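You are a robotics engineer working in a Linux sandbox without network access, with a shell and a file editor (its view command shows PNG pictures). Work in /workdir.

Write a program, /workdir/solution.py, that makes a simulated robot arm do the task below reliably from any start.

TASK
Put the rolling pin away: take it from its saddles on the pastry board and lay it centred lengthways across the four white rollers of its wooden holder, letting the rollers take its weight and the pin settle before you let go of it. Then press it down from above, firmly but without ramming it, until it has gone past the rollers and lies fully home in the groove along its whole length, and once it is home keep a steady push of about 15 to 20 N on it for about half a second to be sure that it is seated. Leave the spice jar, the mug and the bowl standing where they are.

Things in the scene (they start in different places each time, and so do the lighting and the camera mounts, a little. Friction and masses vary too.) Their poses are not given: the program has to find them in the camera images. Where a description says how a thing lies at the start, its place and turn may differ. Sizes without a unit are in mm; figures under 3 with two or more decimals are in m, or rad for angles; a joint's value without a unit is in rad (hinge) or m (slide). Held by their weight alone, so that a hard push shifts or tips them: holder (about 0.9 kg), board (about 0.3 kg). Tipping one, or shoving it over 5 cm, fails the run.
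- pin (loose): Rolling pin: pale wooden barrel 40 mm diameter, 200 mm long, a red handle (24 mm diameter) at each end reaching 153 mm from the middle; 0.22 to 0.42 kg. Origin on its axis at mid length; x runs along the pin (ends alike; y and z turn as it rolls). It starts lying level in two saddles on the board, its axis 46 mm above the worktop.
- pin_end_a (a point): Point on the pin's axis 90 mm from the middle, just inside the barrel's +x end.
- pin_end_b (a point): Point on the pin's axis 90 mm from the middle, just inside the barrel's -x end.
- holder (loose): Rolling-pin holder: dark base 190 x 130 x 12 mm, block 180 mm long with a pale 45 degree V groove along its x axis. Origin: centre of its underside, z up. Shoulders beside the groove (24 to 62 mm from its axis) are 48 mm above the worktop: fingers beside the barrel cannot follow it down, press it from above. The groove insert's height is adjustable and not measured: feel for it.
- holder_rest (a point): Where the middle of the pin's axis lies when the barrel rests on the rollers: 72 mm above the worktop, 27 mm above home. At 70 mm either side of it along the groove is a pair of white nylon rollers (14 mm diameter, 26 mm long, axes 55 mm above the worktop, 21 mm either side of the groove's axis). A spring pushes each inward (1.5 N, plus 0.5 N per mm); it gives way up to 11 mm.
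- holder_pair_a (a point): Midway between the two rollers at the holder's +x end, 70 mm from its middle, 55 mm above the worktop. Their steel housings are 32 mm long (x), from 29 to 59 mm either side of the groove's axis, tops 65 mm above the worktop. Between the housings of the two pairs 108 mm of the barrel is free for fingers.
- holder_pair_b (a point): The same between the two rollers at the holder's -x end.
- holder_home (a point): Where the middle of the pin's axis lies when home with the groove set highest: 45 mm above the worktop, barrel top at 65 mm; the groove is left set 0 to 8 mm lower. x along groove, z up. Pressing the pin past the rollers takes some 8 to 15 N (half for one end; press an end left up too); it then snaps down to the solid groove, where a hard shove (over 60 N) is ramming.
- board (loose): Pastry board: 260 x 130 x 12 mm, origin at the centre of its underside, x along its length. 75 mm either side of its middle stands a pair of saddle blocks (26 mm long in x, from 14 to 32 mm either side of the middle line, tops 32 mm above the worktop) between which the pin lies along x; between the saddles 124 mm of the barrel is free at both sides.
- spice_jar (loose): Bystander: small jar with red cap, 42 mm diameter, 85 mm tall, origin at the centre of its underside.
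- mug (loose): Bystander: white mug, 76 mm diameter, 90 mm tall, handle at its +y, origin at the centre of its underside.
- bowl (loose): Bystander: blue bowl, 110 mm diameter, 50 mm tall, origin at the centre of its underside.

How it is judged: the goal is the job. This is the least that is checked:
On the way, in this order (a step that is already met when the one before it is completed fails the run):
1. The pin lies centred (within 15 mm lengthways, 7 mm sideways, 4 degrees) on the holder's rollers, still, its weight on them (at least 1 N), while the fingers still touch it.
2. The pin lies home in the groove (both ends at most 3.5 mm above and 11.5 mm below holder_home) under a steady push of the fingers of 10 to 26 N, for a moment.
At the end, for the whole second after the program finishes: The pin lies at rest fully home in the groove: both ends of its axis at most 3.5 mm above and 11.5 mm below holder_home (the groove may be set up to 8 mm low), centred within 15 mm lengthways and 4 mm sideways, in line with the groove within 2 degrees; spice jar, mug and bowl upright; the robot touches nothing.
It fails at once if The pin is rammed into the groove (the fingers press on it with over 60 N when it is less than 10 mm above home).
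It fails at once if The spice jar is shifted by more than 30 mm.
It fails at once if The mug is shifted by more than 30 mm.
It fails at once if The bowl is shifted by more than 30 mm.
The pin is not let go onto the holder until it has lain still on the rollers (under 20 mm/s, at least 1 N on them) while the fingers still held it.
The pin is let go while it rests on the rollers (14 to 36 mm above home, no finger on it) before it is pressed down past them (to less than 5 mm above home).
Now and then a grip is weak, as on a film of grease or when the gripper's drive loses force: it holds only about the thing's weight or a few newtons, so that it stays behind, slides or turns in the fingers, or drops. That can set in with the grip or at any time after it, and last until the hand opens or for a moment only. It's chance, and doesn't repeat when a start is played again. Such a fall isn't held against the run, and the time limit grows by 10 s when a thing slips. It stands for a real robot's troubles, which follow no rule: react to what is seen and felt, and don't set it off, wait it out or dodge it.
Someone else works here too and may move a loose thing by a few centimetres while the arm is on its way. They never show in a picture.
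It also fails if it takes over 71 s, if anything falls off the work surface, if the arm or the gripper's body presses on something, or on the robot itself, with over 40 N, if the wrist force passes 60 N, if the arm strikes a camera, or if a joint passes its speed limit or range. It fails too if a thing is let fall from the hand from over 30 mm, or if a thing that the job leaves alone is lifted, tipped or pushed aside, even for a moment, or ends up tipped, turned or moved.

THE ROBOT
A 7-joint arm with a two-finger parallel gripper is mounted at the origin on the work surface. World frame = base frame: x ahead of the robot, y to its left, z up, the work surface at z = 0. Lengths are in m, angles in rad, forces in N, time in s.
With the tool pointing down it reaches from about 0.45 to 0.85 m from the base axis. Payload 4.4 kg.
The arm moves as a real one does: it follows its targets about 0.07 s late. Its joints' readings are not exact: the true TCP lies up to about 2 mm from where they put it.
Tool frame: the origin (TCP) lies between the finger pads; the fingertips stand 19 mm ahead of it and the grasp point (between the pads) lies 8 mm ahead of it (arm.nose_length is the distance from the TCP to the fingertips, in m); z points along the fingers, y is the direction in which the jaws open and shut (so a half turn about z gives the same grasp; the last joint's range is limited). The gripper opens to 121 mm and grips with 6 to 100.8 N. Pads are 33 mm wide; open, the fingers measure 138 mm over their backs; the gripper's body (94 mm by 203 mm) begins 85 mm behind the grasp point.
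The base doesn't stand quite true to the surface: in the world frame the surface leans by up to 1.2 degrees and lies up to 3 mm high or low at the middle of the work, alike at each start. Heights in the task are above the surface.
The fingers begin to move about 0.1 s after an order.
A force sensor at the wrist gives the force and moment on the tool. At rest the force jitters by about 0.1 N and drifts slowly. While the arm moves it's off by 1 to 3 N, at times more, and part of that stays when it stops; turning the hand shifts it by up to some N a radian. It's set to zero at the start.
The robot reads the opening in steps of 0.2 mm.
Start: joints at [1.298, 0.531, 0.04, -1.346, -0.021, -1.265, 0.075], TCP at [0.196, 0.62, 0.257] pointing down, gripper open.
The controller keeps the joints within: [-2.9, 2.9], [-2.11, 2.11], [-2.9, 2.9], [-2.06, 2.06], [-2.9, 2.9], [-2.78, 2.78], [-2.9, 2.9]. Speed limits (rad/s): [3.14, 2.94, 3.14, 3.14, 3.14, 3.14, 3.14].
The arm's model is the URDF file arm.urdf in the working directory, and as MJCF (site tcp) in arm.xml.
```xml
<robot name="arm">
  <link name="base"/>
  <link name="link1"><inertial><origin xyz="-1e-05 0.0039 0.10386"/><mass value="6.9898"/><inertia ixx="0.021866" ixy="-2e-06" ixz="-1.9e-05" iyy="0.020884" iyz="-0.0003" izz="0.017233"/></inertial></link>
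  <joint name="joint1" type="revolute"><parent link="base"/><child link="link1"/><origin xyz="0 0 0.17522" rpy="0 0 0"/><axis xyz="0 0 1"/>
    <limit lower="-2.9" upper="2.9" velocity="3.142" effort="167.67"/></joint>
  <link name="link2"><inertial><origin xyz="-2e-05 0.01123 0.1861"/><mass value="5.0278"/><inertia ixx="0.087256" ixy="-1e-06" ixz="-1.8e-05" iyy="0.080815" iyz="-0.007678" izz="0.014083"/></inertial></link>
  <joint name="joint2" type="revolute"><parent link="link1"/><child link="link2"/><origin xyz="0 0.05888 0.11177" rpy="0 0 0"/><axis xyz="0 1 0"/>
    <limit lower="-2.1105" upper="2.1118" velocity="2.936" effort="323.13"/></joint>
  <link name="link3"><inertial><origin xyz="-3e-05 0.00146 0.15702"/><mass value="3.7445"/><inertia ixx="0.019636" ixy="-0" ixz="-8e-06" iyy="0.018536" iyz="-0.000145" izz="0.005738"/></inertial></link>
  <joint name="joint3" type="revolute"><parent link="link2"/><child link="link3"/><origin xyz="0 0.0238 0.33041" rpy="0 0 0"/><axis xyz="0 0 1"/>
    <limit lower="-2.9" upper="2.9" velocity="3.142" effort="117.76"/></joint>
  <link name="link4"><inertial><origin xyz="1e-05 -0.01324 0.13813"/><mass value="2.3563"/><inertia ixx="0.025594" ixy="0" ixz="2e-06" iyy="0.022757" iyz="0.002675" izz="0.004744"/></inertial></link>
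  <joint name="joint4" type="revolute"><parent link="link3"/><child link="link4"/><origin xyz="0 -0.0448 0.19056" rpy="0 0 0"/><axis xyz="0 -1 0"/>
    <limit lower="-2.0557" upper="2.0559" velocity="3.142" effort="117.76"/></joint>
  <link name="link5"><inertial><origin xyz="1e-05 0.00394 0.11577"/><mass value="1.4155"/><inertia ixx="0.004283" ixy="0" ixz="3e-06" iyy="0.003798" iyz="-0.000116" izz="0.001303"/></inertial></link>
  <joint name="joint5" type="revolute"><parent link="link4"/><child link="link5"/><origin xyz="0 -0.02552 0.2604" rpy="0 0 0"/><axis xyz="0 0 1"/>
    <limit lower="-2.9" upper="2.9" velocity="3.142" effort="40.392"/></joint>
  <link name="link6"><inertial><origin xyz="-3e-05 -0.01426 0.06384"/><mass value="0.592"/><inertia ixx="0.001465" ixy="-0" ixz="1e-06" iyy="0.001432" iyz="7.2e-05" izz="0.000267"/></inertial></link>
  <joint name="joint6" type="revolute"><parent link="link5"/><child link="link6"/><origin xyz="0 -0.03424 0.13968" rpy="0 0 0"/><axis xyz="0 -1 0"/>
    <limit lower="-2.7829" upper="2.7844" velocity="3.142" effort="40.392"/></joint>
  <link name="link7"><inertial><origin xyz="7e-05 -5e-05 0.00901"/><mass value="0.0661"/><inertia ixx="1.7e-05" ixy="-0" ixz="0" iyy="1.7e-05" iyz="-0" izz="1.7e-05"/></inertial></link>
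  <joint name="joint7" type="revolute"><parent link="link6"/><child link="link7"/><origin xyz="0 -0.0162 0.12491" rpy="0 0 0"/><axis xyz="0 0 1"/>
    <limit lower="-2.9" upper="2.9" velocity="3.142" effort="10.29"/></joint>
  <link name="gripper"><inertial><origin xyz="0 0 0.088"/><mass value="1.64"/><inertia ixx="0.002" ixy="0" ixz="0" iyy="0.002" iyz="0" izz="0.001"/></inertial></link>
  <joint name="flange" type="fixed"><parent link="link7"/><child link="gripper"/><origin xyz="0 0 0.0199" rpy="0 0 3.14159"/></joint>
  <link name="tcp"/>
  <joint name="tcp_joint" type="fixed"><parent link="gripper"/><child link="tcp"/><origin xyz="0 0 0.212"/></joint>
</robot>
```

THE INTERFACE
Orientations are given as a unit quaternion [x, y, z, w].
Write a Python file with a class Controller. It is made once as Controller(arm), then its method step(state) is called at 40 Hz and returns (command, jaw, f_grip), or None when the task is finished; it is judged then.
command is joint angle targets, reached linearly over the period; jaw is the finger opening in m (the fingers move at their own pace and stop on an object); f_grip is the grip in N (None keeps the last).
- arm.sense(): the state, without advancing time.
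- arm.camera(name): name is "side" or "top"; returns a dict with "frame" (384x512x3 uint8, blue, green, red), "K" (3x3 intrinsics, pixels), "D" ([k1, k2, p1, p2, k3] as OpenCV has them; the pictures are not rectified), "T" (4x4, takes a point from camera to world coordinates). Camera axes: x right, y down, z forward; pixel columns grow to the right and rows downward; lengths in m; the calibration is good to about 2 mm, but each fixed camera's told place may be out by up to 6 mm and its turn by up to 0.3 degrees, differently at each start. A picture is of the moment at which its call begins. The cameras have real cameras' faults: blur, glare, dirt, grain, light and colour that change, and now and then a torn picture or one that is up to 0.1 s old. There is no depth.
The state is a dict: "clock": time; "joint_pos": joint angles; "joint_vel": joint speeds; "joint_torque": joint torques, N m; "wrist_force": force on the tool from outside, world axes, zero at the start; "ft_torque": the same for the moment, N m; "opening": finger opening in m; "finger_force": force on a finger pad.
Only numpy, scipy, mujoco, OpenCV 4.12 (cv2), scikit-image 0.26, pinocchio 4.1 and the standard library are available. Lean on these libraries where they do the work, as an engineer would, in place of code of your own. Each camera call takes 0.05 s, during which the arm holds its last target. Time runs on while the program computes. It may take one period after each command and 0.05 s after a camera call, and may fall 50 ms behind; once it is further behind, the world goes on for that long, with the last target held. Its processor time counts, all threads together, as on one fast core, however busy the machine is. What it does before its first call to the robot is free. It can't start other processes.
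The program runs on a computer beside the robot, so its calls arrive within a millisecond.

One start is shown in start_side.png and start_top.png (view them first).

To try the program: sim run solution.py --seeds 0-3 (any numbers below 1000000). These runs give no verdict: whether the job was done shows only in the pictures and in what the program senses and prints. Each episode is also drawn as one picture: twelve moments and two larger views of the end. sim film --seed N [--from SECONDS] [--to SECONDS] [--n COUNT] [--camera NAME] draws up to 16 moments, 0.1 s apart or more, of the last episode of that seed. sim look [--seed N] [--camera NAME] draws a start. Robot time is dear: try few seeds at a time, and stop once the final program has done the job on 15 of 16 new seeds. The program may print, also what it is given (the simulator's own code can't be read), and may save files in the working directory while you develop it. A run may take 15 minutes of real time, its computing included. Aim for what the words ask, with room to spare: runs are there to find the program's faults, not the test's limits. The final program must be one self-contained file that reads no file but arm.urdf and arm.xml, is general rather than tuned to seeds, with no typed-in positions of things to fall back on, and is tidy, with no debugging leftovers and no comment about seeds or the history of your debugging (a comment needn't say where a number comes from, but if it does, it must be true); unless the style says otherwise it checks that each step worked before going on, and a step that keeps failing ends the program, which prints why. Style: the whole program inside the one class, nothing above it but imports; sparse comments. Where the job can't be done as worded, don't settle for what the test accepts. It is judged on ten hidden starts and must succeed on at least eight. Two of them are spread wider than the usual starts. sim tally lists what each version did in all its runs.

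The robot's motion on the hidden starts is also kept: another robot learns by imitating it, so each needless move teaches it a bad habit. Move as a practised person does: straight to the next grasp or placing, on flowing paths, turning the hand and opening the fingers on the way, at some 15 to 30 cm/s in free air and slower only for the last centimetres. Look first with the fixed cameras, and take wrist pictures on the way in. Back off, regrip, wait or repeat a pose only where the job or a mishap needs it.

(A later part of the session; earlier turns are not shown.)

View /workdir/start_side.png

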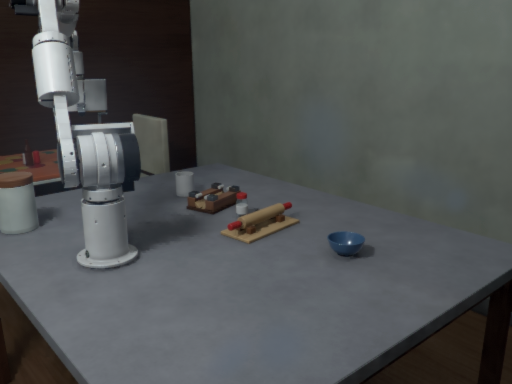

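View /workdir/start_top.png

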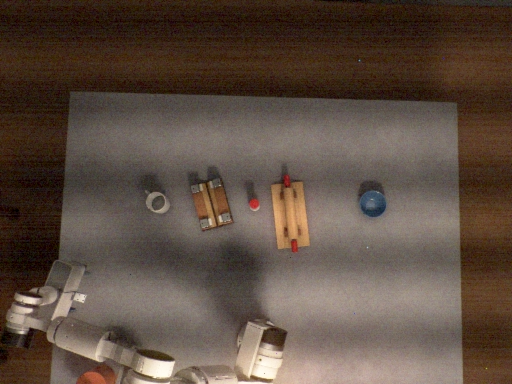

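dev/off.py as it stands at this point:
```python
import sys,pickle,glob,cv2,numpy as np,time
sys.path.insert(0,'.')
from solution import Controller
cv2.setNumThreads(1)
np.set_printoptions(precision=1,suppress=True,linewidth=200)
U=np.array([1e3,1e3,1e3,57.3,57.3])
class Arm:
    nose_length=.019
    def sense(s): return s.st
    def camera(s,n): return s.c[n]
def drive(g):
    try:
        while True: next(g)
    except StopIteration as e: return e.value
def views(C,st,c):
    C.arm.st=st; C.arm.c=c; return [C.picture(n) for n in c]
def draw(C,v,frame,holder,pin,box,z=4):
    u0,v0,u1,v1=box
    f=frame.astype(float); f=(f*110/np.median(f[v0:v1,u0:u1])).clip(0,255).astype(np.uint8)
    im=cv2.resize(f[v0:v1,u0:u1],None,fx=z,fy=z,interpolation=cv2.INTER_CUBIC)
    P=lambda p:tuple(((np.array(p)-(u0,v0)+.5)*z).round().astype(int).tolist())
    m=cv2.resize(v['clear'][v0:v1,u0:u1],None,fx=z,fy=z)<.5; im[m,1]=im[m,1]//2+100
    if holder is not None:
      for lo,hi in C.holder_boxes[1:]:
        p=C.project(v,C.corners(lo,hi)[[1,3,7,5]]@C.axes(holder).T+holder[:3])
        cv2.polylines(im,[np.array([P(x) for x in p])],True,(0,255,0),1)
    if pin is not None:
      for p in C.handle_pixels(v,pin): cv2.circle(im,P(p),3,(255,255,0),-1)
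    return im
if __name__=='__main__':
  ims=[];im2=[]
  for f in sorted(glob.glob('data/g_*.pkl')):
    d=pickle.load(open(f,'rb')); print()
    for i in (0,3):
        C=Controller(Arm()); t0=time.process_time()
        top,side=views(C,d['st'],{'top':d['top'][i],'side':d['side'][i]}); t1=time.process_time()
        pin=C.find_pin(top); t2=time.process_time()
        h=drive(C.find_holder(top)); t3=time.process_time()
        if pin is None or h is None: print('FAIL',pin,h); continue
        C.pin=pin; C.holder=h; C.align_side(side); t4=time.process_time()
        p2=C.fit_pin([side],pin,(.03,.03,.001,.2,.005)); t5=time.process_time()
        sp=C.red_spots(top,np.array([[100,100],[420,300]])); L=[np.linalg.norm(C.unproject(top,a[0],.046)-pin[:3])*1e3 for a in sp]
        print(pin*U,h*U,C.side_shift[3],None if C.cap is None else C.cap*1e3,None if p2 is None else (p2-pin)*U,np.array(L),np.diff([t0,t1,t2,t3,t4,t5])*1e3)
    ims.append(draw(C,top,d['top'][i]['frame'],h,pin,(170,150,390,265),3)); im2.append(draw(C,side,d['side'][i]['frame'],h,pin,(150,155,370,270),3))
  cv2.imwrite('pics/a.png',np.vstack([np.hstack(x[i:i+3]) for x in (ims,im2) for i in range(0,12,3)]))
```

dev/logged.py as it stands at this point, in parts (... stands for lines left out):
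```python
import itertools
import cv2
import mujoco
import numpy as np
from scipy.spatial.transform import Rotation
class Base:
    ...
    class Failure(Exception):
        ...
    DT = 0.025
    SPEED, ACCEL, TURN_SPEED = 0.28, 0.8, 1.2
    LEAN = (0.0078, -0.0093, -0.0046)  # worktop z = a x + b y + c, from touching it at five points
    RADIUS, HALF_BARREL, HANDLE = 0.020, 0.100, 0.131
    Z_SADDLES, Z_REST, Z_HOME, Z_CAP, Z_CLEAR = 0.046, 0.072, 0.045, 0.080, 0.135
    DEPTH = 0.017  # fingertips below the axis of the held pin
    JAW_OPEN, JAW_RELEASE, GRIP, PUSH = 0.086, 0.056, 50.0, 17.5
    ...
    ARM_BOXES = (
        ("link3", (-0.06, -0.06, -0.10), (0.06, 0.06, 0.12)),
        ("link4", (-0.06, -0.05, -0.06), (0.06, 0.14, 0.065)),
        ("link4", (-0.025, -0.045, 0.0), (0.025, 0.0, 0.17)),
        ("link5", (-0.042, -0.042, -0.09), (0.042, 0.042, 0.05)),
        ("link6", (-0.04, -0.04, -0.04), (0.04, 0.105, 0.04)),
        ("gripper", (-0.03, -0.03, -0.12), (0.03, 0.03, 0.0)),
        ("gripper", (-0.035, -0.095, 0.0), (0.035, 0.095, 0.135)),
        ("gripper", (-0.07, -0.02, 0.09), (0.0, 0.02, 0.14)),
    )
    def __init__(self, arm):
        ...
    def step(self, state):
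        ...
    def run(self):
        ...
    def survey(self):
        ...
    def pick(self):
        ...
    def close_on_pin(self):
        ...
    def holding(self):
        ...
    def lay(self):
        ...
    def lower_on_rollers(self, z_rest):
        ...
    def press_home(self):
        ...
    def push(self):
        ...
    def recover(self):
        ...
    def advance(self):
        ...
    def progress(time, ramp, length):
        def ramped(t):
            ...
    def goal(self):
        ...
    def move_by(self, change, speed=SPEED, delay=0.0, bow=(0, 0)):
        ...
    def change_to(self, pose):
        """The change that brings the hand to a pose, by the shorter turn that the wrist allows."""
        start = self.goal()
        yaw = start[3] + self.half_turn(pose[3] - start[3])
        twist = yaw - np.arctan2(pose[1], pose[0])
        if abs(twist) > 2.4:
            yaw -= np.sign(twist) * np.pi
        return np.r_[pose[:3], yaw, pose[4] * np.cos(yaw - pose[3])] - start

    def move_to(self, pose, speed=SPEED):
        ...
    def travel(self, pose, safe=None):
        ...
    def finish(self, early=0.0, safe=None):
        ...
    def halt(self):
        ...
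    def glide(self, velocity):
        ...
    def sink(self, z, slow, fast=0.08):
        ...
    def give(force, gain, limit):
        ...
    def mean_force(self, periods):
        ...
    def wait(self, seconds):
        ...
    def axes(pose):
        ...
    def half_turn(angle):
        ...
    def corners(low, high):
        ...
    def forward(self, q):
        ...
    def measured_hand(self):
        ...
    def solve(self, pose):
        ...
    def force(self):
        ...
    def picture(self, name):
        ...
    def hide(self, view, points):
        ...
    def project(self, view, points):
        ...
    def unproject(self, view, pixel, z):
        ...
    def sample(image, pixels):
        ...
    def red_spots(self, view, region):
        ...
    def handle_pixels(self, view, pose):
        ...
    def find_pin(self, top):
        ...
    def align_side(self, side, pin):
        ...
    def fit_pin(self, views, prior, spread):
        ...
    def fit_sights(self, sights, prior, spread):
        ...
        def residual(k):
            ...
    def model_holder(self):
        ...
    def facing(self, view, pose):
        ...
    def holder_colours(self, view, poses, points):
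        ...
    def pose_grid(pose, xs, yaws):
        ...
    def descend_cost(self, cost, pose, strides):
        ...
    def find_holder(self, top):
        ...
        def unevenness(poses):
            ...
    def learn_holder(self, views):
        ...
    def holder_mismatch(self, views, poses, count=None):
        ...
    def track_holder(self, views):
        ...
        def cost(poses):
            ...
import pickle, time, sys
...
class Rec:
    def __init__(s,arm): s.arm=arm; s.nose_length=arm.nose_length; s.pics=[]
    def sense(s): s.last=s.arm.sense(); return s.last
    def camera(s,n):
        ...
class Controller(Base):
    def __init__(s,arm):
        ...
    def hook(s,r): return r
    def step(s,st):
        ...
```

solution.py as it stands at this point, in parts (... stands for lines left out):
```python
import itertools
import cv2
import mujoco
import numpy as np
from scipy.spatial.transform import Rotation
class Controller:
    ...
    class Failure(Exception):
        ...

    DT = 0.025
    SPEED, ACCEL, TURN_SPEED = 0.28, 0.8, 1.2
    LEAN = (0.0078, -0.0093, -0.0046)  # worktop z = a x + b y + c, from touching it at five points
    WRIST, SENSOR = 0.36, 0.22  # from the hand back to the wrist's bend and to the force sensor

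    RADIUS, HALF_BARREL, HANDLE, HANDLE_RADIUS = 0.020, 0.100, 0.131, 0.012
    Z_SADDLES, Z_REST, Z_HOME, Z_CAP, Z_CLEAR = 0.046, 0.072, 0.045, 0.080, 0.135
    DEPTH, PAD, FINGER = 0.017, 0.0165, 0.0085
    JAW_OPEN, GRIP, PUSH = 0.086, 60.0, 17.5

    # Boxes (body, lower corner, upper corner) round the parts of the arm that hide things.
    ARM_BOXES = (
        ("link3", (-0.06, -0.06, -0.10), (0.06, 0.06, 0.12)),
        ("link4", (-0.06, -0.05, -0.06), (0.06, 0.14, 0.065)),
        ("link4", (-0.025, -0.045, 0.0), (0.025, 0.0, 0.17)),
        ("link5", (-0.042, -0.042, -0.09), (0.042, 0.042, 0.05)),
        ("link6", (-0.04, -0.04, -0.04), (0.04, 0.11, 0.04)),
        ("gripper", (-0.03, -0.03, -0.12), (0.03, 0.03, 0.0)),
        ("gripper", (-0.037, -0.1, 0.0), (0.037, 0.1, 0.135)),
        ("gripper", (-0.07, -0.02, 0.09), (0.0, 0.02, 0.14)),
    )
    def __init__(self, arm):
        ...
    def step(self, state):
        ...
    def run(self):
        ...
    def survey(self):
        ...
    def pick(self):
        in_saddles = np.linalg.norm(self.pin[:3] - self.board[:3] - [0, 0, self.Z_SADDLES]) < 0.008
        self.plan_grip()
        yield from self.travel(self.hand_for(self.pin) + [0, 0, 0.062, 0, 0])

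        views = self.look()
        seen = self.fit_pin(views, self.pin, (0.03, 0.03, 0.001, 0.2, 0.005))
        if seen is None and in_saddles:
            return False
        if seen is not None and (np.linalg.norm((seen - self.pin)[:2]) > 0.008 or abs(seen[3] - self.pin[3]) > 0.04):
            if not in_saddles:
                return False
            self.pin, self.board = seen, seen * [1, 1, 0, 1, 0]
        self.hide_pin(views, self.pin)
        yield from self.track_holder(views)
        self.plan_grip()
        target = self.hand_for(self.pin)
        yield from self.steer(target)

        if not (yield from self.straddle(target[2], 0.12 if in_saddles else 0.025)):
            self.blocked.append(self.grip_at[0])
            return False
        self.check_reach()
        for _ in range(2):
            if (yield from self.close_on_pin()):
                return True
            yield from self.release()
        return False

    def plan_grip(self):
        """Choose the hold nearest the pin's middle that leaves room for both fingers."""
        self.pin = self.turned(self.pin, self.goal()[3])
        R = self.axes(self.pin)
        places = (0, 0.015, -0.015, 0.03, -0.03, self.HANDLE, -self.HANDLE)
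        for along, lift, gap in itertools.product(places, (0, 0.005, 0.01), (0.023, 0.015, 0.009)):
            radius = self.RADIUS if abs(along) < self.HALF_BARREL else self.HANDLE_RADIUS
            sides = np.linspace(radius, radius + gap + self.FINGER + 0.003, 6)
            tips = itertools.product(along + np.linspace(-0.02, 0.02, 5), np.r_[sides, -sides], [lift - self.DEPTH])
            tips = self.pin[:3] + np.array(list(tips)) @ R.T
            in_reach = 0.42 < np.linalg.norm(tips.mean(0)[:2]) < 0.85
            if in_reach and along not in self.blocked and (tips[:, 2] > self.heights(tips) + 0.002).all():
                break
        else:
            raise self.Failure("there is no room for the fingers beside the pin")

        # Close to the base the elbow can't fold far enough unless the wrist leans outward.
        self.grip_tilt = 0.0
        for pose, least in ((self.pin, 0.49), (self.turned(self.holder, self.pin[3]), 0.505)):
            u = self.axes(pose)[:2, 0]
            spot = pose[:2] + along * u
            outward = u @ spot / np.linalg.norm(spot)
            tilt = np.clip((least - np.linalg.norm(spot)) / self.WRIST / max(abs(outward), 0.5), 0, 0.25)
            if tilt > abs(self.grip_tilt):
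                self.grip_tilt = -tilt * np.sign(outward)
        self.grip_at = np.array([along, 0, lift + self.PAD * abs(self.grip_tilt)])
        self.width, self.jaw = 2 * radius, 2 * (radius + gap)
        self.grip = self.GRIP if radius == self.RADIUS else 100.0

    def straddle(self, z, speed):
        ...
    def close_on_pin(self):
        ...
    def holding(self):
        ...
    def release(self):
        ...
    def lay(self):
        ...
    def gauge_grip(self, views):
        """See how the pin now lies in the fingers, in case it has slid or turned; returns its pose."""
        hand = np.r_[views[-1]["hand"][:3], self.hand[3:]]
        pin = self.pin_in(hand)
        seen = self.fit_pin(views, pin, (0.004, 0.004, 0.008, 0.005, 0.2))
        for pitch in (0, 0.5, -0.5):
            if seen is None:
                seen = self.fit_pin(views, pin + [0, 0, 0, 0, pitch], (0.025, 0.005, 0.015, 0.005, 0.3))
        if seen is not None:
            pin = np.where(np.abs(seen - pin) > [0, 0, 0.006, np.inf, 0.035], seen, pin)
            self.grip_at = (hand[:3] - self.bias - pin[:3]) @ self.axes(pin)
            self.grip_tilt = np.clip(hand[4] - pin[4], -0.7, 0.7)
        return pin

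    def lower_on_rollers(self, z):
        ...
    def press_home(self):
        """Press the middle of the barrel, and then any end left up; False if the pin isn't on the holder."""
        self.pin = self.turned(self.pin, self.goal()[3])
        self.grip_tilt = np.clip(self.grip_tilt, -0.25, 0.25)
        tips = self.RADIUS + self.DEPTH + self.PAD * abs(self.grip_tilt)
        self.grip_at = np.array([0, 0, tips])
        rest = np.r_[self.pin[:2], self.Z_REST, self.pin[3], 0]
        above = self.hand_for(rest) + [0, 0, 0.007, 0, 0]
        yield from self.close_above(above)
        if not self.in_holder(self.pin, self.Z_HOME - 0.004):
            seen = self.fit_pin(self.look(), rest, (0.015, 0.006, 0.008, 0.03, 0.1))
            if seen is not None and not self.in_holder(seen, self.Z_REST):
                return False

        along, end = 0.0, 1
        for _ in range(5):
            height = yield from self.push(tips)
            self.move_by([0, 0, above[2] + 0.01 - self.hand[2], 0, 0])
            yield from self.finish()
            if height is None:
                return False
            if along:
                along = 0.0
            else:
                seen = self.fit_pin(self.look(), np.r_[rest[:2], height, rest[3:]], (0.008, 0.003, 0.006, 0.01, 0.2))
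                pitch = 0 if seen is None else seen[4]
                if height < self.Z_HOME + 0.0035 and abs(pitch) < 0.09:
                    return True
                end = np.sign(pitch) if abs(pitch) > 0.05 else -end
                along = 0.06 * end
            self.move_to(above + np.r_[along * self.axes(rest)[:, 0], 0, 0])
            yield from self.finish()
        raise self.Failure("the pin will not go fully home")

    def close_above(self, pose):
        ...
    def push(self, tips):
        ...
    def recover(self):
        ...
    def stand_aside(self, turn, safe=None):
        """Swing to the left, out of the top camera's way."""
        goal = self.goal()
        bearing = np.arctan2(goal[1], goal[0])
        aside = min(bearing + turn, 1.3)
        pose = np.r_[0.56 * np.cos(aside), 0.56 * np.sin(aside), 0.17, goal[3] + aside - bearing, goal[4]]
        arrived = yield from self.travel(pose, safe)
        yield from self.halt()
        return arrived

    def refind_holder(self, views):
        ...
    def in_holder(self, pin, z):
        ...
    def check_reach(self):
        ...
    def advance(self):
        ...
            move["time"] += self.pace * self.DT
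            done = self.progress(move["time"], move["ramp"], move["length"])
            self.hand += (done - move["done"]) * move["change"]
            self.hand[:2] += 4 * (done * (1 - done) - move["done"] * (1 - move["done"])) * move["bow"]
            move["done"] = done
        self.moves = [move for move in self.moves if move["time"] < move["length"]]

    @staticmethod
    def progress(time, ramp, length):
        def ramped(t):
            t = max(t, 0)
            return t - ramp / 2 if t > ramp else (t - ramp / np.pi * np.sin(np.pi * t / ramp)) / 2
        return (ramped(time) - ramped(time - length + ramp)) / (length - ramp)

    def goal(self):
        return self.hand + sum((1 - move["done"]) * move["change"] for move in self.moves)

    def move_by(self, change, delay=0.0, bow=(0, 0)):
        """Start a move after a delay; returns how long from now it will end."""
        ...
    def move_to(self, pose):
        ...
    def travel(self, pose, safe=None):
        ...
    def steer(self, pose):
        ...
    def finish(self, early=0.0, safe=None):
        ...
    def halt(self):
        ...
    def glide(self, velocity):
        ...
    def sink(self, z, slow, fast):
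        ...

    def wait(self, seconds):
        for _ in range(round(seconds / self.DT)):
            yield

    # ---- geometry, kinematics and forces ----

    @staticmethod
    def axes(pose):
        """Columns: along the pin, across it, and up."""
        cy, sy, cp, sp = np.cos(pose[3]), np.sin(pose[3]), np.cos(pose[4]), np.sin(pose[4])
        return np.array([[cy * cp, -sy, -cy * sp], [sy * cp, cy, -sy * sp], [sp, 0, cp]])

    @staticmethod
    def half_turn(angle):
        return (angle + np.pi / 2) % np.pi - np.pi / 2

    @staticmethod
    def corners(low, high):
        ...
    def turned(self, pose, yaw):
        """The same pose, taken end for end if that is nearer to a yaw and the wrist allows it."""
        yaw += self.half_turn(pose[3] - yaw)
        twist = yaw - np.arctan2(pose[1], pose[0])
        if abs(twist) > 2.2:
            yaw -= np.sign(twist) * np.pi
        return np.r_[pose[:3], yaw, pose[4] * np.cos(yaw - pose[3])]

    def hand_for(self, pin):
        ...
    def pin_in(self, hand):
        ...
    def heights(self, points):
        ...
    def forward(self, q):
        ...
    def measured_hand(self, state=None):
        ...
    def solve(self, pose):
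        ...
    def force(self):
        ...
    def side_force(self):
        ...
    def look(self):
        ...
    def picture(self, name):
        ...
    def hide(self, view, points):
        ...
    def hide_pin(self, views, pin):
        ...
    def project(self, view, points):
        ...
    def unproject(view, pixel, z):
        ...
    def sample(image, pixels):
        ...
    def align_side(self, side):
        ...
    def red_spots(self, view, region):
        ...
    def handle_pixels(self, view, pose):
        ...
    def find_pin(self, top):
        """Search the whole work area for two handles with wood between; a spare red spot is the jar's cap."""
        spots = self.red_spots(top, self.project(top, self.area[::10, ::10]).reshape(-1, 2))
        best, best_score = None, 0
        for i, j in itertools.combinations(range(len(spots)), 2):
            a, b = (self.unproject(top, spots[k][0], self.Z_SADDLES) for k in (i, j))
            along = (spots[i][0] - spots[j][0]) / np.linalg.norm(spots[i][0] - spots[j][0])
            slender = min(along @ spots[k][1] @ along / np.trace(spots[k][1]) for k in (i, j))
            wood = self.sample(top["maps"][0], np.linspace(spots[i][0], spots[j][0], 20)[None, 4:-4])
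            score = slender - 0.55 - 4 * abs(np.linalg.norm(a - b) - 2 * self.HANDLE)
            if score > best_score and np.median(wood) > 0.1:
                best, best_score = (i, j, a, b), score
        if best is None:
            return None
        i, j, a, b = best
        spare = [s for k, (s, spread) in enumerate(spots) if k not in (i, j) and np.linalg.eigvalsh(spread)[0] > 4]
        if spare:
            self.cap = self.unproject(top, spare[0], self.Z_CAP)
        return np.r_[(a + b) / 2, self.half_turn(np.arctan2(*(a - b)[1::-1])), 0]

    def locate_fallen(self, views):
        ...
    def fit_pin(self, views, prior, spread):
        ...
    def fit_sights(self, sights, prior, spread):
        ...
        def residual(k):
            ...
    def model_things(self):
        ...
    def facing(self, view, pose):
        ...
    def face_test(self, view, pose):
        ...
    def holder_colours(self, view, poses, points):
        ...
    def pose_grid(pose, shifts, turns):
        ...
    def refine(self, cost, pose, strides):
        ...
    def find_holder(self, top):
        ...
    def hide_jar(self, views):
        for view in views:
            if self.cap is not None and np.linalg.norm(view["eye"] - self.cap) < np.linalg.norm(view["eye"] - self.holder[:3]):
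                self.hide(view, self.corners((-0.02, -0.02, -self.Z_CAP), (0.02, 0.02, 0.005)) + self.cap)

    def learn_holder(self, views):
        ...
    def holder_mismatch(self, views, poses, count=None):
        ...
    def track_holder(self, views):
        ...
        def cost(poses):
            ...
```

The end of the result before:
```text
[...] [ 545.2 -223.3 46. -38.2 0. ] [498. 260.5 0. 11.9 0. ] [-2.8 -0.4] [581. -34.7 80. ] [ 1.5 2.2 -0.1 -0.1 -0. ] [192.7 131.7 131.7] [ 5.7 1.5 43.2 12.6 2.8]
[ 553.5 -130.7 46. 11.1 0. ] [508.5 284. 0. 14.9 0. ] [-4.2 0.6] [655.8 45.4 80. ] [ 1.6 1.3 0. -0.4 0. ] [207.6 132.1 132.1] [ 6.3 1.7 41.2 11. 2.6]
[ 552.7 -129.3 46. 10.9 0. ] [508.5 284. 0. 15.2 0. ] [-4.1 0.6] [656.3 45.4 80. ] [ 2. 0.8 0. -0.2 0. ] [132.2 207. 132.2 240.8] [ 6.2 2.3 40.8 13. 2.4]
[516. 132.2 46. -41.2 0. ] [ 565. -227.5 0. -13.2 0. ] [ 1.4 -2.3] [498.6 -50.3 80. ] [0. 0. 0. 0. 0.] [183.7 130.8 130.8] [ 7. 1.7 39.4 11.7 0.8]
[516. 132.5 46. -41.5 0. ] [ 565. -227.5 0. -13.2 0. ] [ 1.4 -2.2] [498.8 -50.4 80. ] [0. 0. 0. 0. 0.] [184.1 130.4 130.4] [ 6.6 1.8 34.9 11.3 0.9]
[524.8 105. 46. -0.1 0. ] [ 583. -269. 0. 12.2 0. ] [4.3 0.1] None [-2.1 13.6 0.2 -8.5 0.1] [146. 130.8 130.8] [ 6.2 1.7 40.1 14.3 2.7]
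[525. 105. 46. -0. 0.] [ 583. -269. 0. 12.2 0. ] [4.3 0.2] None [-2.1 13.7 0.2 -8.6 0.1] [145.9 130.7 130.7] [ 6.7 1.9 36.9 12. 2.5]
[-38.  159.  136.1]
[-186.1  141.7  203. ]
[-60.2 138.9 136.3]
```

```bash
cd /workdir; python - <<'E'
s=open('solution.py').read()
s=s.replace("0.045, 0.080, 0.135","0.045, 0.078, 0.135").replace("np.linalg.eigvalsh(spread)[0] > 4]","np.trace(spread) > 6]")
s=s.replace("(0.02, 0.02, 0.005)) + self.cap","(0.02, 0.02, 0.007)) + self.cap")
s=s.replace("np.linalg.norm((seen - self.pin)[:2]) > 0.008 or abs(seen[3] - self.pin[3]) > 0.04","np.linalg.norm((seen - self.pin)[:2]) > 0.01 or abs(seen[3] - self.pin[3]) > 0.05")
open('solution.py','w').write(s)
E
OMP_NUM_THREADS=1 python dev/off.py | awk 'NF' | sed 's/  */ /g' | cut -d']' -f3-5
cat > dev/sp.py <<'E'
import sys; sys.path.insert(0,'dev')
from off import *
for f in sorted(glob.glob('data/g_*.pkl')):
    d=pickle.load(open(f,'rb')); C=Controller(Arm()); top,=views(C,d['st'],{'top':d['top'][1]})
    print([np.linalg.eigvalsh(s[1]) for s in C.red_spots(top,C.project(top,C.area[::10,::10]).reshape(-1,2))])
E
python dev/sp.py | sed 's/array//g'
```

```text
 [-0.7 1.1] [458.6 -44. 78. ] [ 0.7 0.4 -0. -0.4 -0. 
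 [-0.7 1.1] [458.6 -43.9 78. ] [ 0.7 0.4 -0. -0.4 -0. 
 [4.6 1.8] [593.3 -27.7 78. ] [ 1.3 -0.9 0. 0.1 0.1
 [4.7 1.9] [593.4 -27.8 78. ] [-0.3 -0.2 0. 0.1 0.1
 [0.1 0. ] [608.4 35.7 78. ] [ 2.9 3.3 -0. 0.5 -0. 
 [ 0.1 -0.1] [608.5 35.6 78. ] [ 3.1 3.8 -0. 0.5 -0. 
 [-0.9 0.9] [629.5 -37.2 78. ] [2.4 2.2 0. 0.1 0. 
 [-0.9 1. ] [629.4 -37. 78. ] [2.4 2.3 0. 0.1 0. 
 [-0.6 -1.6] [683.1 3.1 78. ] [ 2. 0.5 -0. 0.3 -0. 
 [-0.7 -1.6] [683. 3. 78.] [ 1.8 0.4 -0. 0.2 -0. 
 [-2.3 -1.5] [607. 30.2 78. ] [ 3.9 3.5 0. -0.3 -0. 
 [-2.3 -1.6] [606.9 30. 78. ] [0. 0. 0. 0. 0.
 [-0.2 -1.9] [638.7 39.4 78. ] [ 2.2 1.1 0. -0.3 0. 
 [-0.1 -2. ] [637.9 40.1 78. ] [2.3 1.8 0. 0.2 0. 
 [0.6 1.5] [506.7 9.6 78. ] [ 1.5 1.8 0. -0.4 0.1
 [0.6 1.5] [506.8 9.4 78. ] [ 1.4 1.6 0.1 -0.4 0.1
 [-2.9 -0.3] [581.4 -34.6 78. ] [ 0.8 1.4 -0.1 -0.3 -0. 
 [-2.9 -0.4] [581.3 -34.7 78. ] [ 0.5 1.1 -0.1 -0.2 -0. 
 [-4.2 0.6] [656.1 45.5 78. ] [ 0.6 0.1 0. -0.4 0. 
 [-4.1 0.6] [656.7 45.4 78. ] [ 1. -0.4 0. -0.2 0. 
 [ 1.4 -2.3] [498.8 -50.4 78. ] [0. 0. 0. 0. 0.
 [ 1.4 -2.2] [499. -50.5 78. ] [0. 0. 0. 0. 0.
 [-0.9 -1.7] [603.4 -15.2 78. ] [0. 0. 0. 0. 0.
 [-1. -1.7] [603.3 -15.3 78. ] [0. 0. 0. 0. 0.
[([4.4, 4.6]), ([2.2, 8.9]), ([2.2, 8.2])]
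[([2.2, 8.2]), ([4.1, 4.4]), ([2.6, 8.2])]
[([4.2, 4.9]), ([2.2, 8.3]), ([2. , 8.5])]
[([4.1, 4.9]), ([2.6, 8.2]), ([2. , 8.1])]
[([4.4, 4.6]), ([2.2, 8. ]), ([2., 9.])]
[([3.8, 4.7]), ([1.8, 7.8]), ([2.2, 8.2])]
[([4.2, 4.6]), ([2.1, 8.6]), ([2.2, 7.8])]
[([4.4, 4.6]), ([2.1, 8.4]), ([2.3, 7.8])]
[([4.3, 4.5]), ([2.1, 8.5]), ([2.1, 6.8])]
[([2.1, 7.1]), ([3.9, 4.9]), ([1.9, 7.3]), ([1.1, 1.6])]
[([4.5, 4.9]), ([2.2, 7.9]), ([2.3, 8.3])]
[([4. , 4.2]), ([2.1, 8. ]), ([1.8, 8.6])]
```

```bash
cd /workdir; python dev/mk.py; sim run dev/logged.py --seeds 1,9-15 | grep -v -e drawn -e printed | sed 's/(forces.*limit)//'
```

```text
seed 1: ran (17.8 s)
  peaks : {'wrist_N': 18.77, 'joint_speed': 0.25}
    /workdir/data/r_1799222214060198821.pkl
    0.12 survey ('[ 533.1 -275.    46.    14.     0. ]', '[444.5 239.5   0.   -3.5   0. ]', array([ 0.593, -0.028,  0.078]))
    4.12 fit_pin [ 0.9 -0.8  0.1 -0.   0.1]
    4.12 track_holder True [0. 0. 0. 0. 0.] [0.055 0.055]
    5.95 close_on_pin True bias [  3.3 -13.4   0. ] at [0. 0. 0.] tilt -0.00
    8.65 fit_pin [ 0.1 -0.6  3.8 -0.   0.2]
    8.65 track_holder True [0. 0. 0. 0. 0.] [0.187 0.187]
    11.62 lower_on_rollers True z 71.9 vs 72.0; rel [-0.   0.8 71.8]
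    12.38 fit_pin [-0.4  0.3  0.3 -0.2  0.3]
    15.75 push 0.038320744454149236
    16.40 fit_pin [ 1.8 -0.6  1.6 -0.2  0.5]
    16.40 press_home True
seed 9: ran (16.12 s)
  peaks : {'wrist_N': 18.25, 'joint_speed': 0.19}; upsets: ['holder was moved 22 mm at 2.0 s']
    /workdir/data/r_1799222214179585866.pkl
    0.12 survey ('[ 553.5 -130.7   46.    11.1    0. ]', '[508.5 284.    0.   14.9   0. ]', array([0.656, 0.045, 0.078]))
    3.67 fit_pin [-0.8 -0.2  0.1 -0.7  0.1]
    3.83 track_holder True [-19. -11.   0.   0.   0.] [0.489 0.007]
    5.53 close_on_pin True bias [-0.4  1.9  0. ] at [0. 0. 0.] tilt 0.00
    7.83 fit_pin [ 1.4  1.7  1.8 -0.   0.1]
    7.97 track_holder True [0. 0. 0. 0. 0.] [0.33 0.33]
    9.90 lower_on_rollers True z 71.8 vs 72.0; rel [ 0.   0.  71.6]
    10.65 fit_pin [-0.  -0.7  1.6 -0.4  0.3]
    14.07 push 0.0370434551360644
    14.72 fit_pin [-1.3 -2.9  6.1 -0.6  1.7]
    14.72 press_home True
seed 10: ran (14.85 s)
  peaks : {'wrist_N': 18.06, 'joint_speed': 0.21}
    /workdir/data/r_1799222214110257937.pkl
    0.12 survey ('[524.8 105.   46.   -0.1   0. ]', '[ 583.  -269.     0.    12.2    0. ]', array([ 0.603, -0.015,  0.078]))
    2.90 fit_pin [ 0.3  0.1 -0.1 -0.1  0. ]
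    2.90 track_holder True [0. 0. 0. 0. 0.] [0.157 0.157]
    4.72 close_on_pin True bias [-0.  -1.9  0. ] at [0. 0. 0.] tilt 0.00
    6.92 fit_pin [-0.4  0.7  4.8 -0.  -0.2]
    7.08 track_holder True [0. 0. 0. 0. 0.] [0.269 0.269]
    9.00 lower_on_rollers True z 71.5 vs 72.0; rel [-0.  -0.1 71.8]
    9.75 fit_pin [-1.1 -1.   1.5  0.1  0.2]
    12.82 push 0.041699424496427565
    13.45 fit_pin [0.1 0.5 2.4 0.  0.7]
    13.45 press_home True
seed 11: ran (15.5 s)
  peaks : {'wrist_N': 19.95, 'joint_speed': 0.34}
    /workdir/data/r_1799222214093802815.pkl
    0.12 survey ('[516.  132.2  46.  -41.2   0. ]', '[ 565.  -227.5    0.   -13.2    0. ]', array([ 0.499, -0.05 ,  0.078]))
    2.80 fit_pin [ 0.2  0.6 -0.  -0.5 -0. ]
    2.80 track_holder True [0. 0. 0. 0. 0.] [0.052 0.052]
    4.62 close_on_pin True bias [4.1 4.7 0. ] at [0. 0. 0.] tilt 0.00
    7.67 fit_pin [-6.9  3.9 -0.2  0.1  0.6]
    7.83 track_holder True [0. 0. 0. 0. 0.] [0.251 0.251]
    9.80 lower_on_rollers True z 71.8 vs 72.0; rel [-0.  -0.9 71.7]
    10.55 fit_pin [-2.6  0.6  0.1 -0.3 -0.1]
    13.45 push 0.03973631772426395
    14.10 fit_pin [ 1.  -0.7  1.2 -0.2  0.1]
    14.10 press_home True
seed 12: ran (16.37 s)
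  peaks : {'wrist_N': 18.24, 'joint_speed': 0.18}
    /workdir/data/r_1799222230825968263.pkl
    0.12 survey ('[ 597.7 -137.3   46.   -18.4    0. ]', '[456.  289.    0.  -14.1   0. ]', array([0.538, 0.02 , 0.078]))
    3.77 fit_pin [ 2.4  1.3  0.   0.5 -0. ]
    3.77 track_holder True [0. 0. 0. 0. 0.] [0.186 0.186]
    5.60 close_on_pin True bias [-2. -6.  0.] at [0. 0. 0.] tilt 0.00
    8.03 fit_pin [ 1.2  0.1 -0.4  0.  -0. ]
    8.03 track_holder True [0. 0. 0. 0. 0.] [0.117 0.117]
    10.10 lower_on_rollers True z 71.9 vs 72.0; rel [ 0.   0.6 72.3]
    10.85 fit_pin [-0.4 -0.6 -0.6  0.1  0.2]
    14.32 push 0.03677220933055238
    14.97 fit_pin [-1.7 -0.1  0.4  0.   0.2]
    14.97 press_home True
seed 13: ran (15.5 s)
  peaks : {'wrist_N': 18.87, 'joint_speed': 0.29}; upsets: ['holder was moved 32 mm at 2.1 s']
    /workdir/data/r_1799222231075732501.pkl
    0.12 survey ('[557.8 -99.9  46.   -0.8   0. ]', '[608.  109.5   0.  -18.4   0. ]', array([0.469, 0.024, 0.078]))
    3.60 fit_pin [ 2.4  2.2  0.  -0.9  0. ]
    3.75 track_holder True [-18. -26.   0.   0.   0.] [0.572 0.206]
    5.45 close_on_pin True bias [-0.  -2.5  0. ] at [0. 0. 0.] tilt 0.00
    6.95 fit_pin [ 3.1  1.2  0.9  0.1 -0.1]
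    7.10 track_holder True [0. 0. 0. 0. 0.] [0.333 0.333]
    9.12 lower_on_rollers True z 71.6 vs 72.0; rel [-0.  -1.7 72. ]
    9.88 fit_pin [-0.3 -0.9  0.8  1.2 -0.6]
    13.43 push 0.03659970376609149
    14.10 fit_pin [ 0.5 -0.2  0.8  0.1 -0.1]
    14.10 press_home True
seed 14: ran (14.9 s)
  peaks : {'wrist_N': 18.42, 'joint_speed': 0.27}
    /workdir/data/r_1799222231185385570.pkl
    0.12 survey ('[ 491.2 -102.8   46.    26.5    0. ]', '[531.  218.    0.    8.1   0. ]', array([0.625, 0.041, 0.078]))
    3.50 fit_pin [ 0.1  0.   0.1  0.  -0. ]
    3.50 track_holder True [0. 0. 0. 0. 0.] [0.115 0.115]
    5.33 close_on_pin True bias [ 2. -4.  0.] at [0. 0. 0.] tilt 0.00
    7.30 fit_pin [-0.4  0.2  1.5  0.   0.3]
    7.30 track_holder True [0. 0. 0. 0. 0.] [0.123 0.123]
    9.35 lower_on_rollers True z 71.6 vs 72.0; rel [-0.   0.  72.1]
    10.10 fit_pin [ 0.6 -0.4  0.9  0.4  0.2]
    12.88 push 0.04400223191138013
    13.50 fit_pin [ 1.9  0.   2.9 -0.   0.9]
    13.50 press_home True
seed 15: ran (15.0 s)
  peaks : {'wrist_N': 20.22, 'joint_speed': 0.38}
    /workdir/data/r_1799222232499397620.pkl
    0.12 survey ('[524.9 253.8  46.  -30.4   0. ]', '[ 503.5 -243.5    0.    -5.5    0. ]', array([ 0.681, -0.024,  0.078]))
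    2.50 fit_pin [-0.4  0.3  0.1  0.1 -0. ]
    2.50 track_holder True [0. 0. 0. 0. 0.] [0.011 0.011]
    4.33 close_on_pin True bias [-1.9 -3.2  0. ] at [0. 0. 0.] tilt 0.00
    7.42 fit_pin [-7.2  1.7 -3.6 -0.   1.8]
    7.58 track_holder True [0. 0. 0. 0. 0.] [0.213 0.213]
    9.12 lower_on_rollers False z 76.4 vs 72.0; rel [-0.   0.  76.2]
    9.12 fit_pin [-1.4 -0.2 -3.2 -0.1  1.6]
    9.95 fit_pin [ 0.7 -0.3  0.4 -0.3  0.2]
    12.95 push 0.03795717412537998
    13.60 fit_pin [ 3.9 -1.4  2.7 -0.5  0.6]
    13.60 press_home True
8 run
```

```bash
cd /workdir; python - <<'E'
s=open('solution.py').read()
s=s.replace("""        self.pin = self.turned(self.pin, self.goal()[3])
        R = self.axes(self.pin)
""","""        goal = self.goal()
        self.pin = self.turned(self.pin, goal[3] - self.bearing(goal) + self.bearing(self.pin))
        R = self.axes(self.pin)
""")
s=s.replace("twist = yaw - np.arctan2(pose[1], pose[0])","twist = yaw - self.bearing(pose)").replace("if abs(twist) > 2.2:","if abs(twist) > 2.4:")
s=s.replace("""        bearing = np.arctan2(goal[1], goal[0])
""","""        bearing = self.bearing(goal)
""")
s=s.replace("""    @staticmethod
    def corners""","""    @staticmethod
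    def bearing(pose):
        return np.arctan2(pose[1], pose[0])

    @staticmethod
    def corners""")
s=s.replace("np.inf, 0.035]","np.inf, 0.02]")
open('solution.py','w').write(s)
E
cat > dev/inj.py <<'E'
def hook(s,r):
    tag=s.log[-1][0] if s.log else ''; t=s.state['clock']
    if not hasattr(s,'t0'): s.t0=None
    if s.t0 is None:
        d=np.linalg.norm((s.hand-s.pin)[:2]) if s.pin is not None else 0
        go={'behind':tag.startswith('lay'),'low':tag.startswith('lay') and s.hand[2]>.052,
            'mid':tag.startswith('lay/travel') and d>ARG,'rollers':'lower_on' in tag and s.hand[2]<ARG}.get(MODE,False)
        if go: s.t0=t; print('%.2f INJECT'%t,MODE)
    if s.t0 is not None and t<s.t0+.25: return r[0],.048,r[2]
    return r
Controller.hook=hook
_pg=Controller.plan_grip
def pg(s):
    if MODE=='handle' and not s.blocked: s.blocked=[0,.015,-.015,.03,-.03]
    _pg(s)
    if MODE=='tilt': s.grip_tilt=ARG; s.grip_at[2]=.008
Controller.plan_grip=pg
_pk=Controller.pick
def pick(s):
    if MODE=='nudge' and not hasattr(s,'nd'): s.nd=1; s.pin[:2]+=ARG; s.board[:2]+=ARG
    r=yield from _pk(s)
    if MODE=='tilt': s.grip_tilt=0.; s.grip_at[2]=0
    return r
Controller.pick=pick
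E
cat > dev/t.sh <<'E'
#!/bin/bash
# mode arg seed
cd /workdir; (echo "MODE='$1'; ARG=$2"; cat dev/inj.py) > dev/x.py; python dev/mk.py dev/x.py; echo "=== $1 $2"
sim run dev/logged.py --seeds $3 | grep -v -e printed -e survey -e '^[0-9]* run' | sed 's/(forces.*limit)//'
E
chmod +x dev/t.sh; dev/t.sh behind 0 11; dev/t.sh low 0 15; dev/t.sh mid 0.1 12; dev/t.sh tilt 0.25 14
```

```text
=== behind 0
seed 11: ran (18.95 s)
  peaks : {'wrist_N': 48.51, 'joint_speed': 0.28}
    /workdir/data/r_1799222282986384771.pkl
    2.80 fit_pin [ 0.1  0.4 -0.  -0.4  0. ]
    2.80 track_holder True [0. 0. 0. 0. 0.] [0.053 0.053]
    4.62 close_on_pin True bias [4.1 4.7 0. ] at [0. 0. 0.] tilt 0.00
    4.65 INJECT behind
    5.72 fit_pin [-0.  -0.3 -0.3 -0.4 -0.1]
    5.72 recover [515.9 131.8  46.  -41.6   0. ]
    6.30 fit_pin [ 0.3  0.  -0.  -0.1  0. ]
    6.30 track_holder True [0. 0. 0. 0. 0.] [0.036 0.036]
    8.12 close_on_pin True bias [3.3 3.7 0. ] at [0. 0. 0.] tilt 0.00
    10.25 fit_pin [ 0.2 -0.4  1.3 -0.  -0. ]
    10.40 track_holder True [0. 0. 0. 0. 0.] [0.27 0.27]
    12.95 lower_on_rollers True z 72.0 vs 72.0; rel [-0.  -1.7 71.9]
    13.70 fit_pin [-0.4  0.1  0.3 -0.1 -0.2]
    16.90 push 0.03945923550490245
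    17.55 fit_pin [ 2.8 -0.9  1.7 -0.1  0. ]
    17.55 press_home True
seed 11 drawn, picture: /workdir/pics/film_32_11.png
=== low 0
seed 15: ran (18.47 s)
  peaks : {'wrist_N': 18.39, 'joint_speed': 0.25}
    /workdir/data/r_1799222299316051171.pkl
    2.50 fit_pin [-0.4  0.6  0.1 -0.   0. ]
    2.50 track_holder True [0. 0. 0. 0. 0.] [0.023 0.023]
    4.33 close_on_pin True bias [-1.9 -3.2  0. ] at [0. 0. 0.] tilt 0.00
    4.50 INJECT low
    5.30 fit_pin [-1.3  2.   0.6  0.3  0.1]
    5.30 recover [523.6 255.8  46.  -30.1   0. ]
    5.65 fit_pin [ 0.5  0.5  0.1 -0.2  0. ]
    5.65 track_holder True [0. 0. 0. 0. 0.] [0.013 0.013]
    7.47 close_on_pin True bias [-1.9 -3.2  0. ] at [0. 0. 0.] tilt 0.00
    10.10 fit_pin [-0.3 -0.7  2.1 -0.1 -0.1]
    10.25 track_holder True [0. 0. 0. 0. 0.] [0.243 0.243]
    12.35 lower_on_rollers True z 71.6 vs 72.0; rel [-0.  -2.2 72. ]
    13.10 fit_pin [-0.7  0.2  1.1 -0.3  0.2]
    16.43 push 0.03772107891955938
    17.07 fit_pin [ 2.4 -0.9  3.4 -0.4  0.6]
    17.07 press_home True
seed 15 drawn, picture: /workdir/pics/film_33_15.png
=== mid 0.1
seed 12: ran (24.6 s)
  peaks : {'wrist_N': 18.11, 'joint_speed': 0.18}
    /workdir/data/r_1799222314083062533.pkl
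    3.77 fit_pin [ 2.4  1.3  0.   0.5 -0. ]
    3.77 track_holder True [0. 0. 0. 0. 0.] [0.186 0.186]
    5.60 close_on_pin True bias [-2. -6.  0.] at [0. 0. 0.] tilt 0.00
    6.58 INJECT mid
    9.25 fit_pin [4.  1.9 0.3 0.  0.2]
    9.50 fit_pin [4.2 1.8 0.2 0.  0.2]
    9.50 track_holder True [0. 0. 0. 0. 0.] [0.068 0.068]
    9.50 recover [611.2 158.6  20.2 -17.9   0. ]
    11.30 fit_pin [-0.6 -1.3  0.1  0.5  0. ]
    11.30 track_holder True [0. 0. 0. 0. 0.] [0.054 0.054]
    14.85 close_on_pin True bias [-2.4 -7.2  0. ] at [0. 0. 0.] tilt 0.00
    16.52 fit_pin [-0.2 -1.  -4.  -0.   0.5]
    16.52 track_holder True [0. 0. 0. 0. 0.] [0.137 0.137]
    18.30 lower_on_rollers True z 75.3 vs 72.0; rel [ 0.   1.  75.5]
    19.05 fit_pin [-0.1 -1.1 -1.  -0.   0.5]
    22.55 push 0.0366574020769546
    23.20 fit_pin [ 2.1 -1.2 -0.  -0.1  0.4]
    23.20 press_home True
seed 12 drawn, picture: /workdir/pics/film_34_12.png
=== tilt 0.25
seed 14: ran (5.7 s)
  peaks : {'wrist_N': 2.14, 'joint_speed': 0.25}
    /workdir/data/r_1799222334298435112.pkl
    3.45 fit_pin [ 0.1 -0.2  0.   0.  -0. ]
    3.45 track_holder True [0. 0. 0. 0. 0.] [0.129 0.129]
    Giving up: the arm can't reach where it has to
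seed 14 drawn, picture: /workdir/pics/film_35_14.png
```

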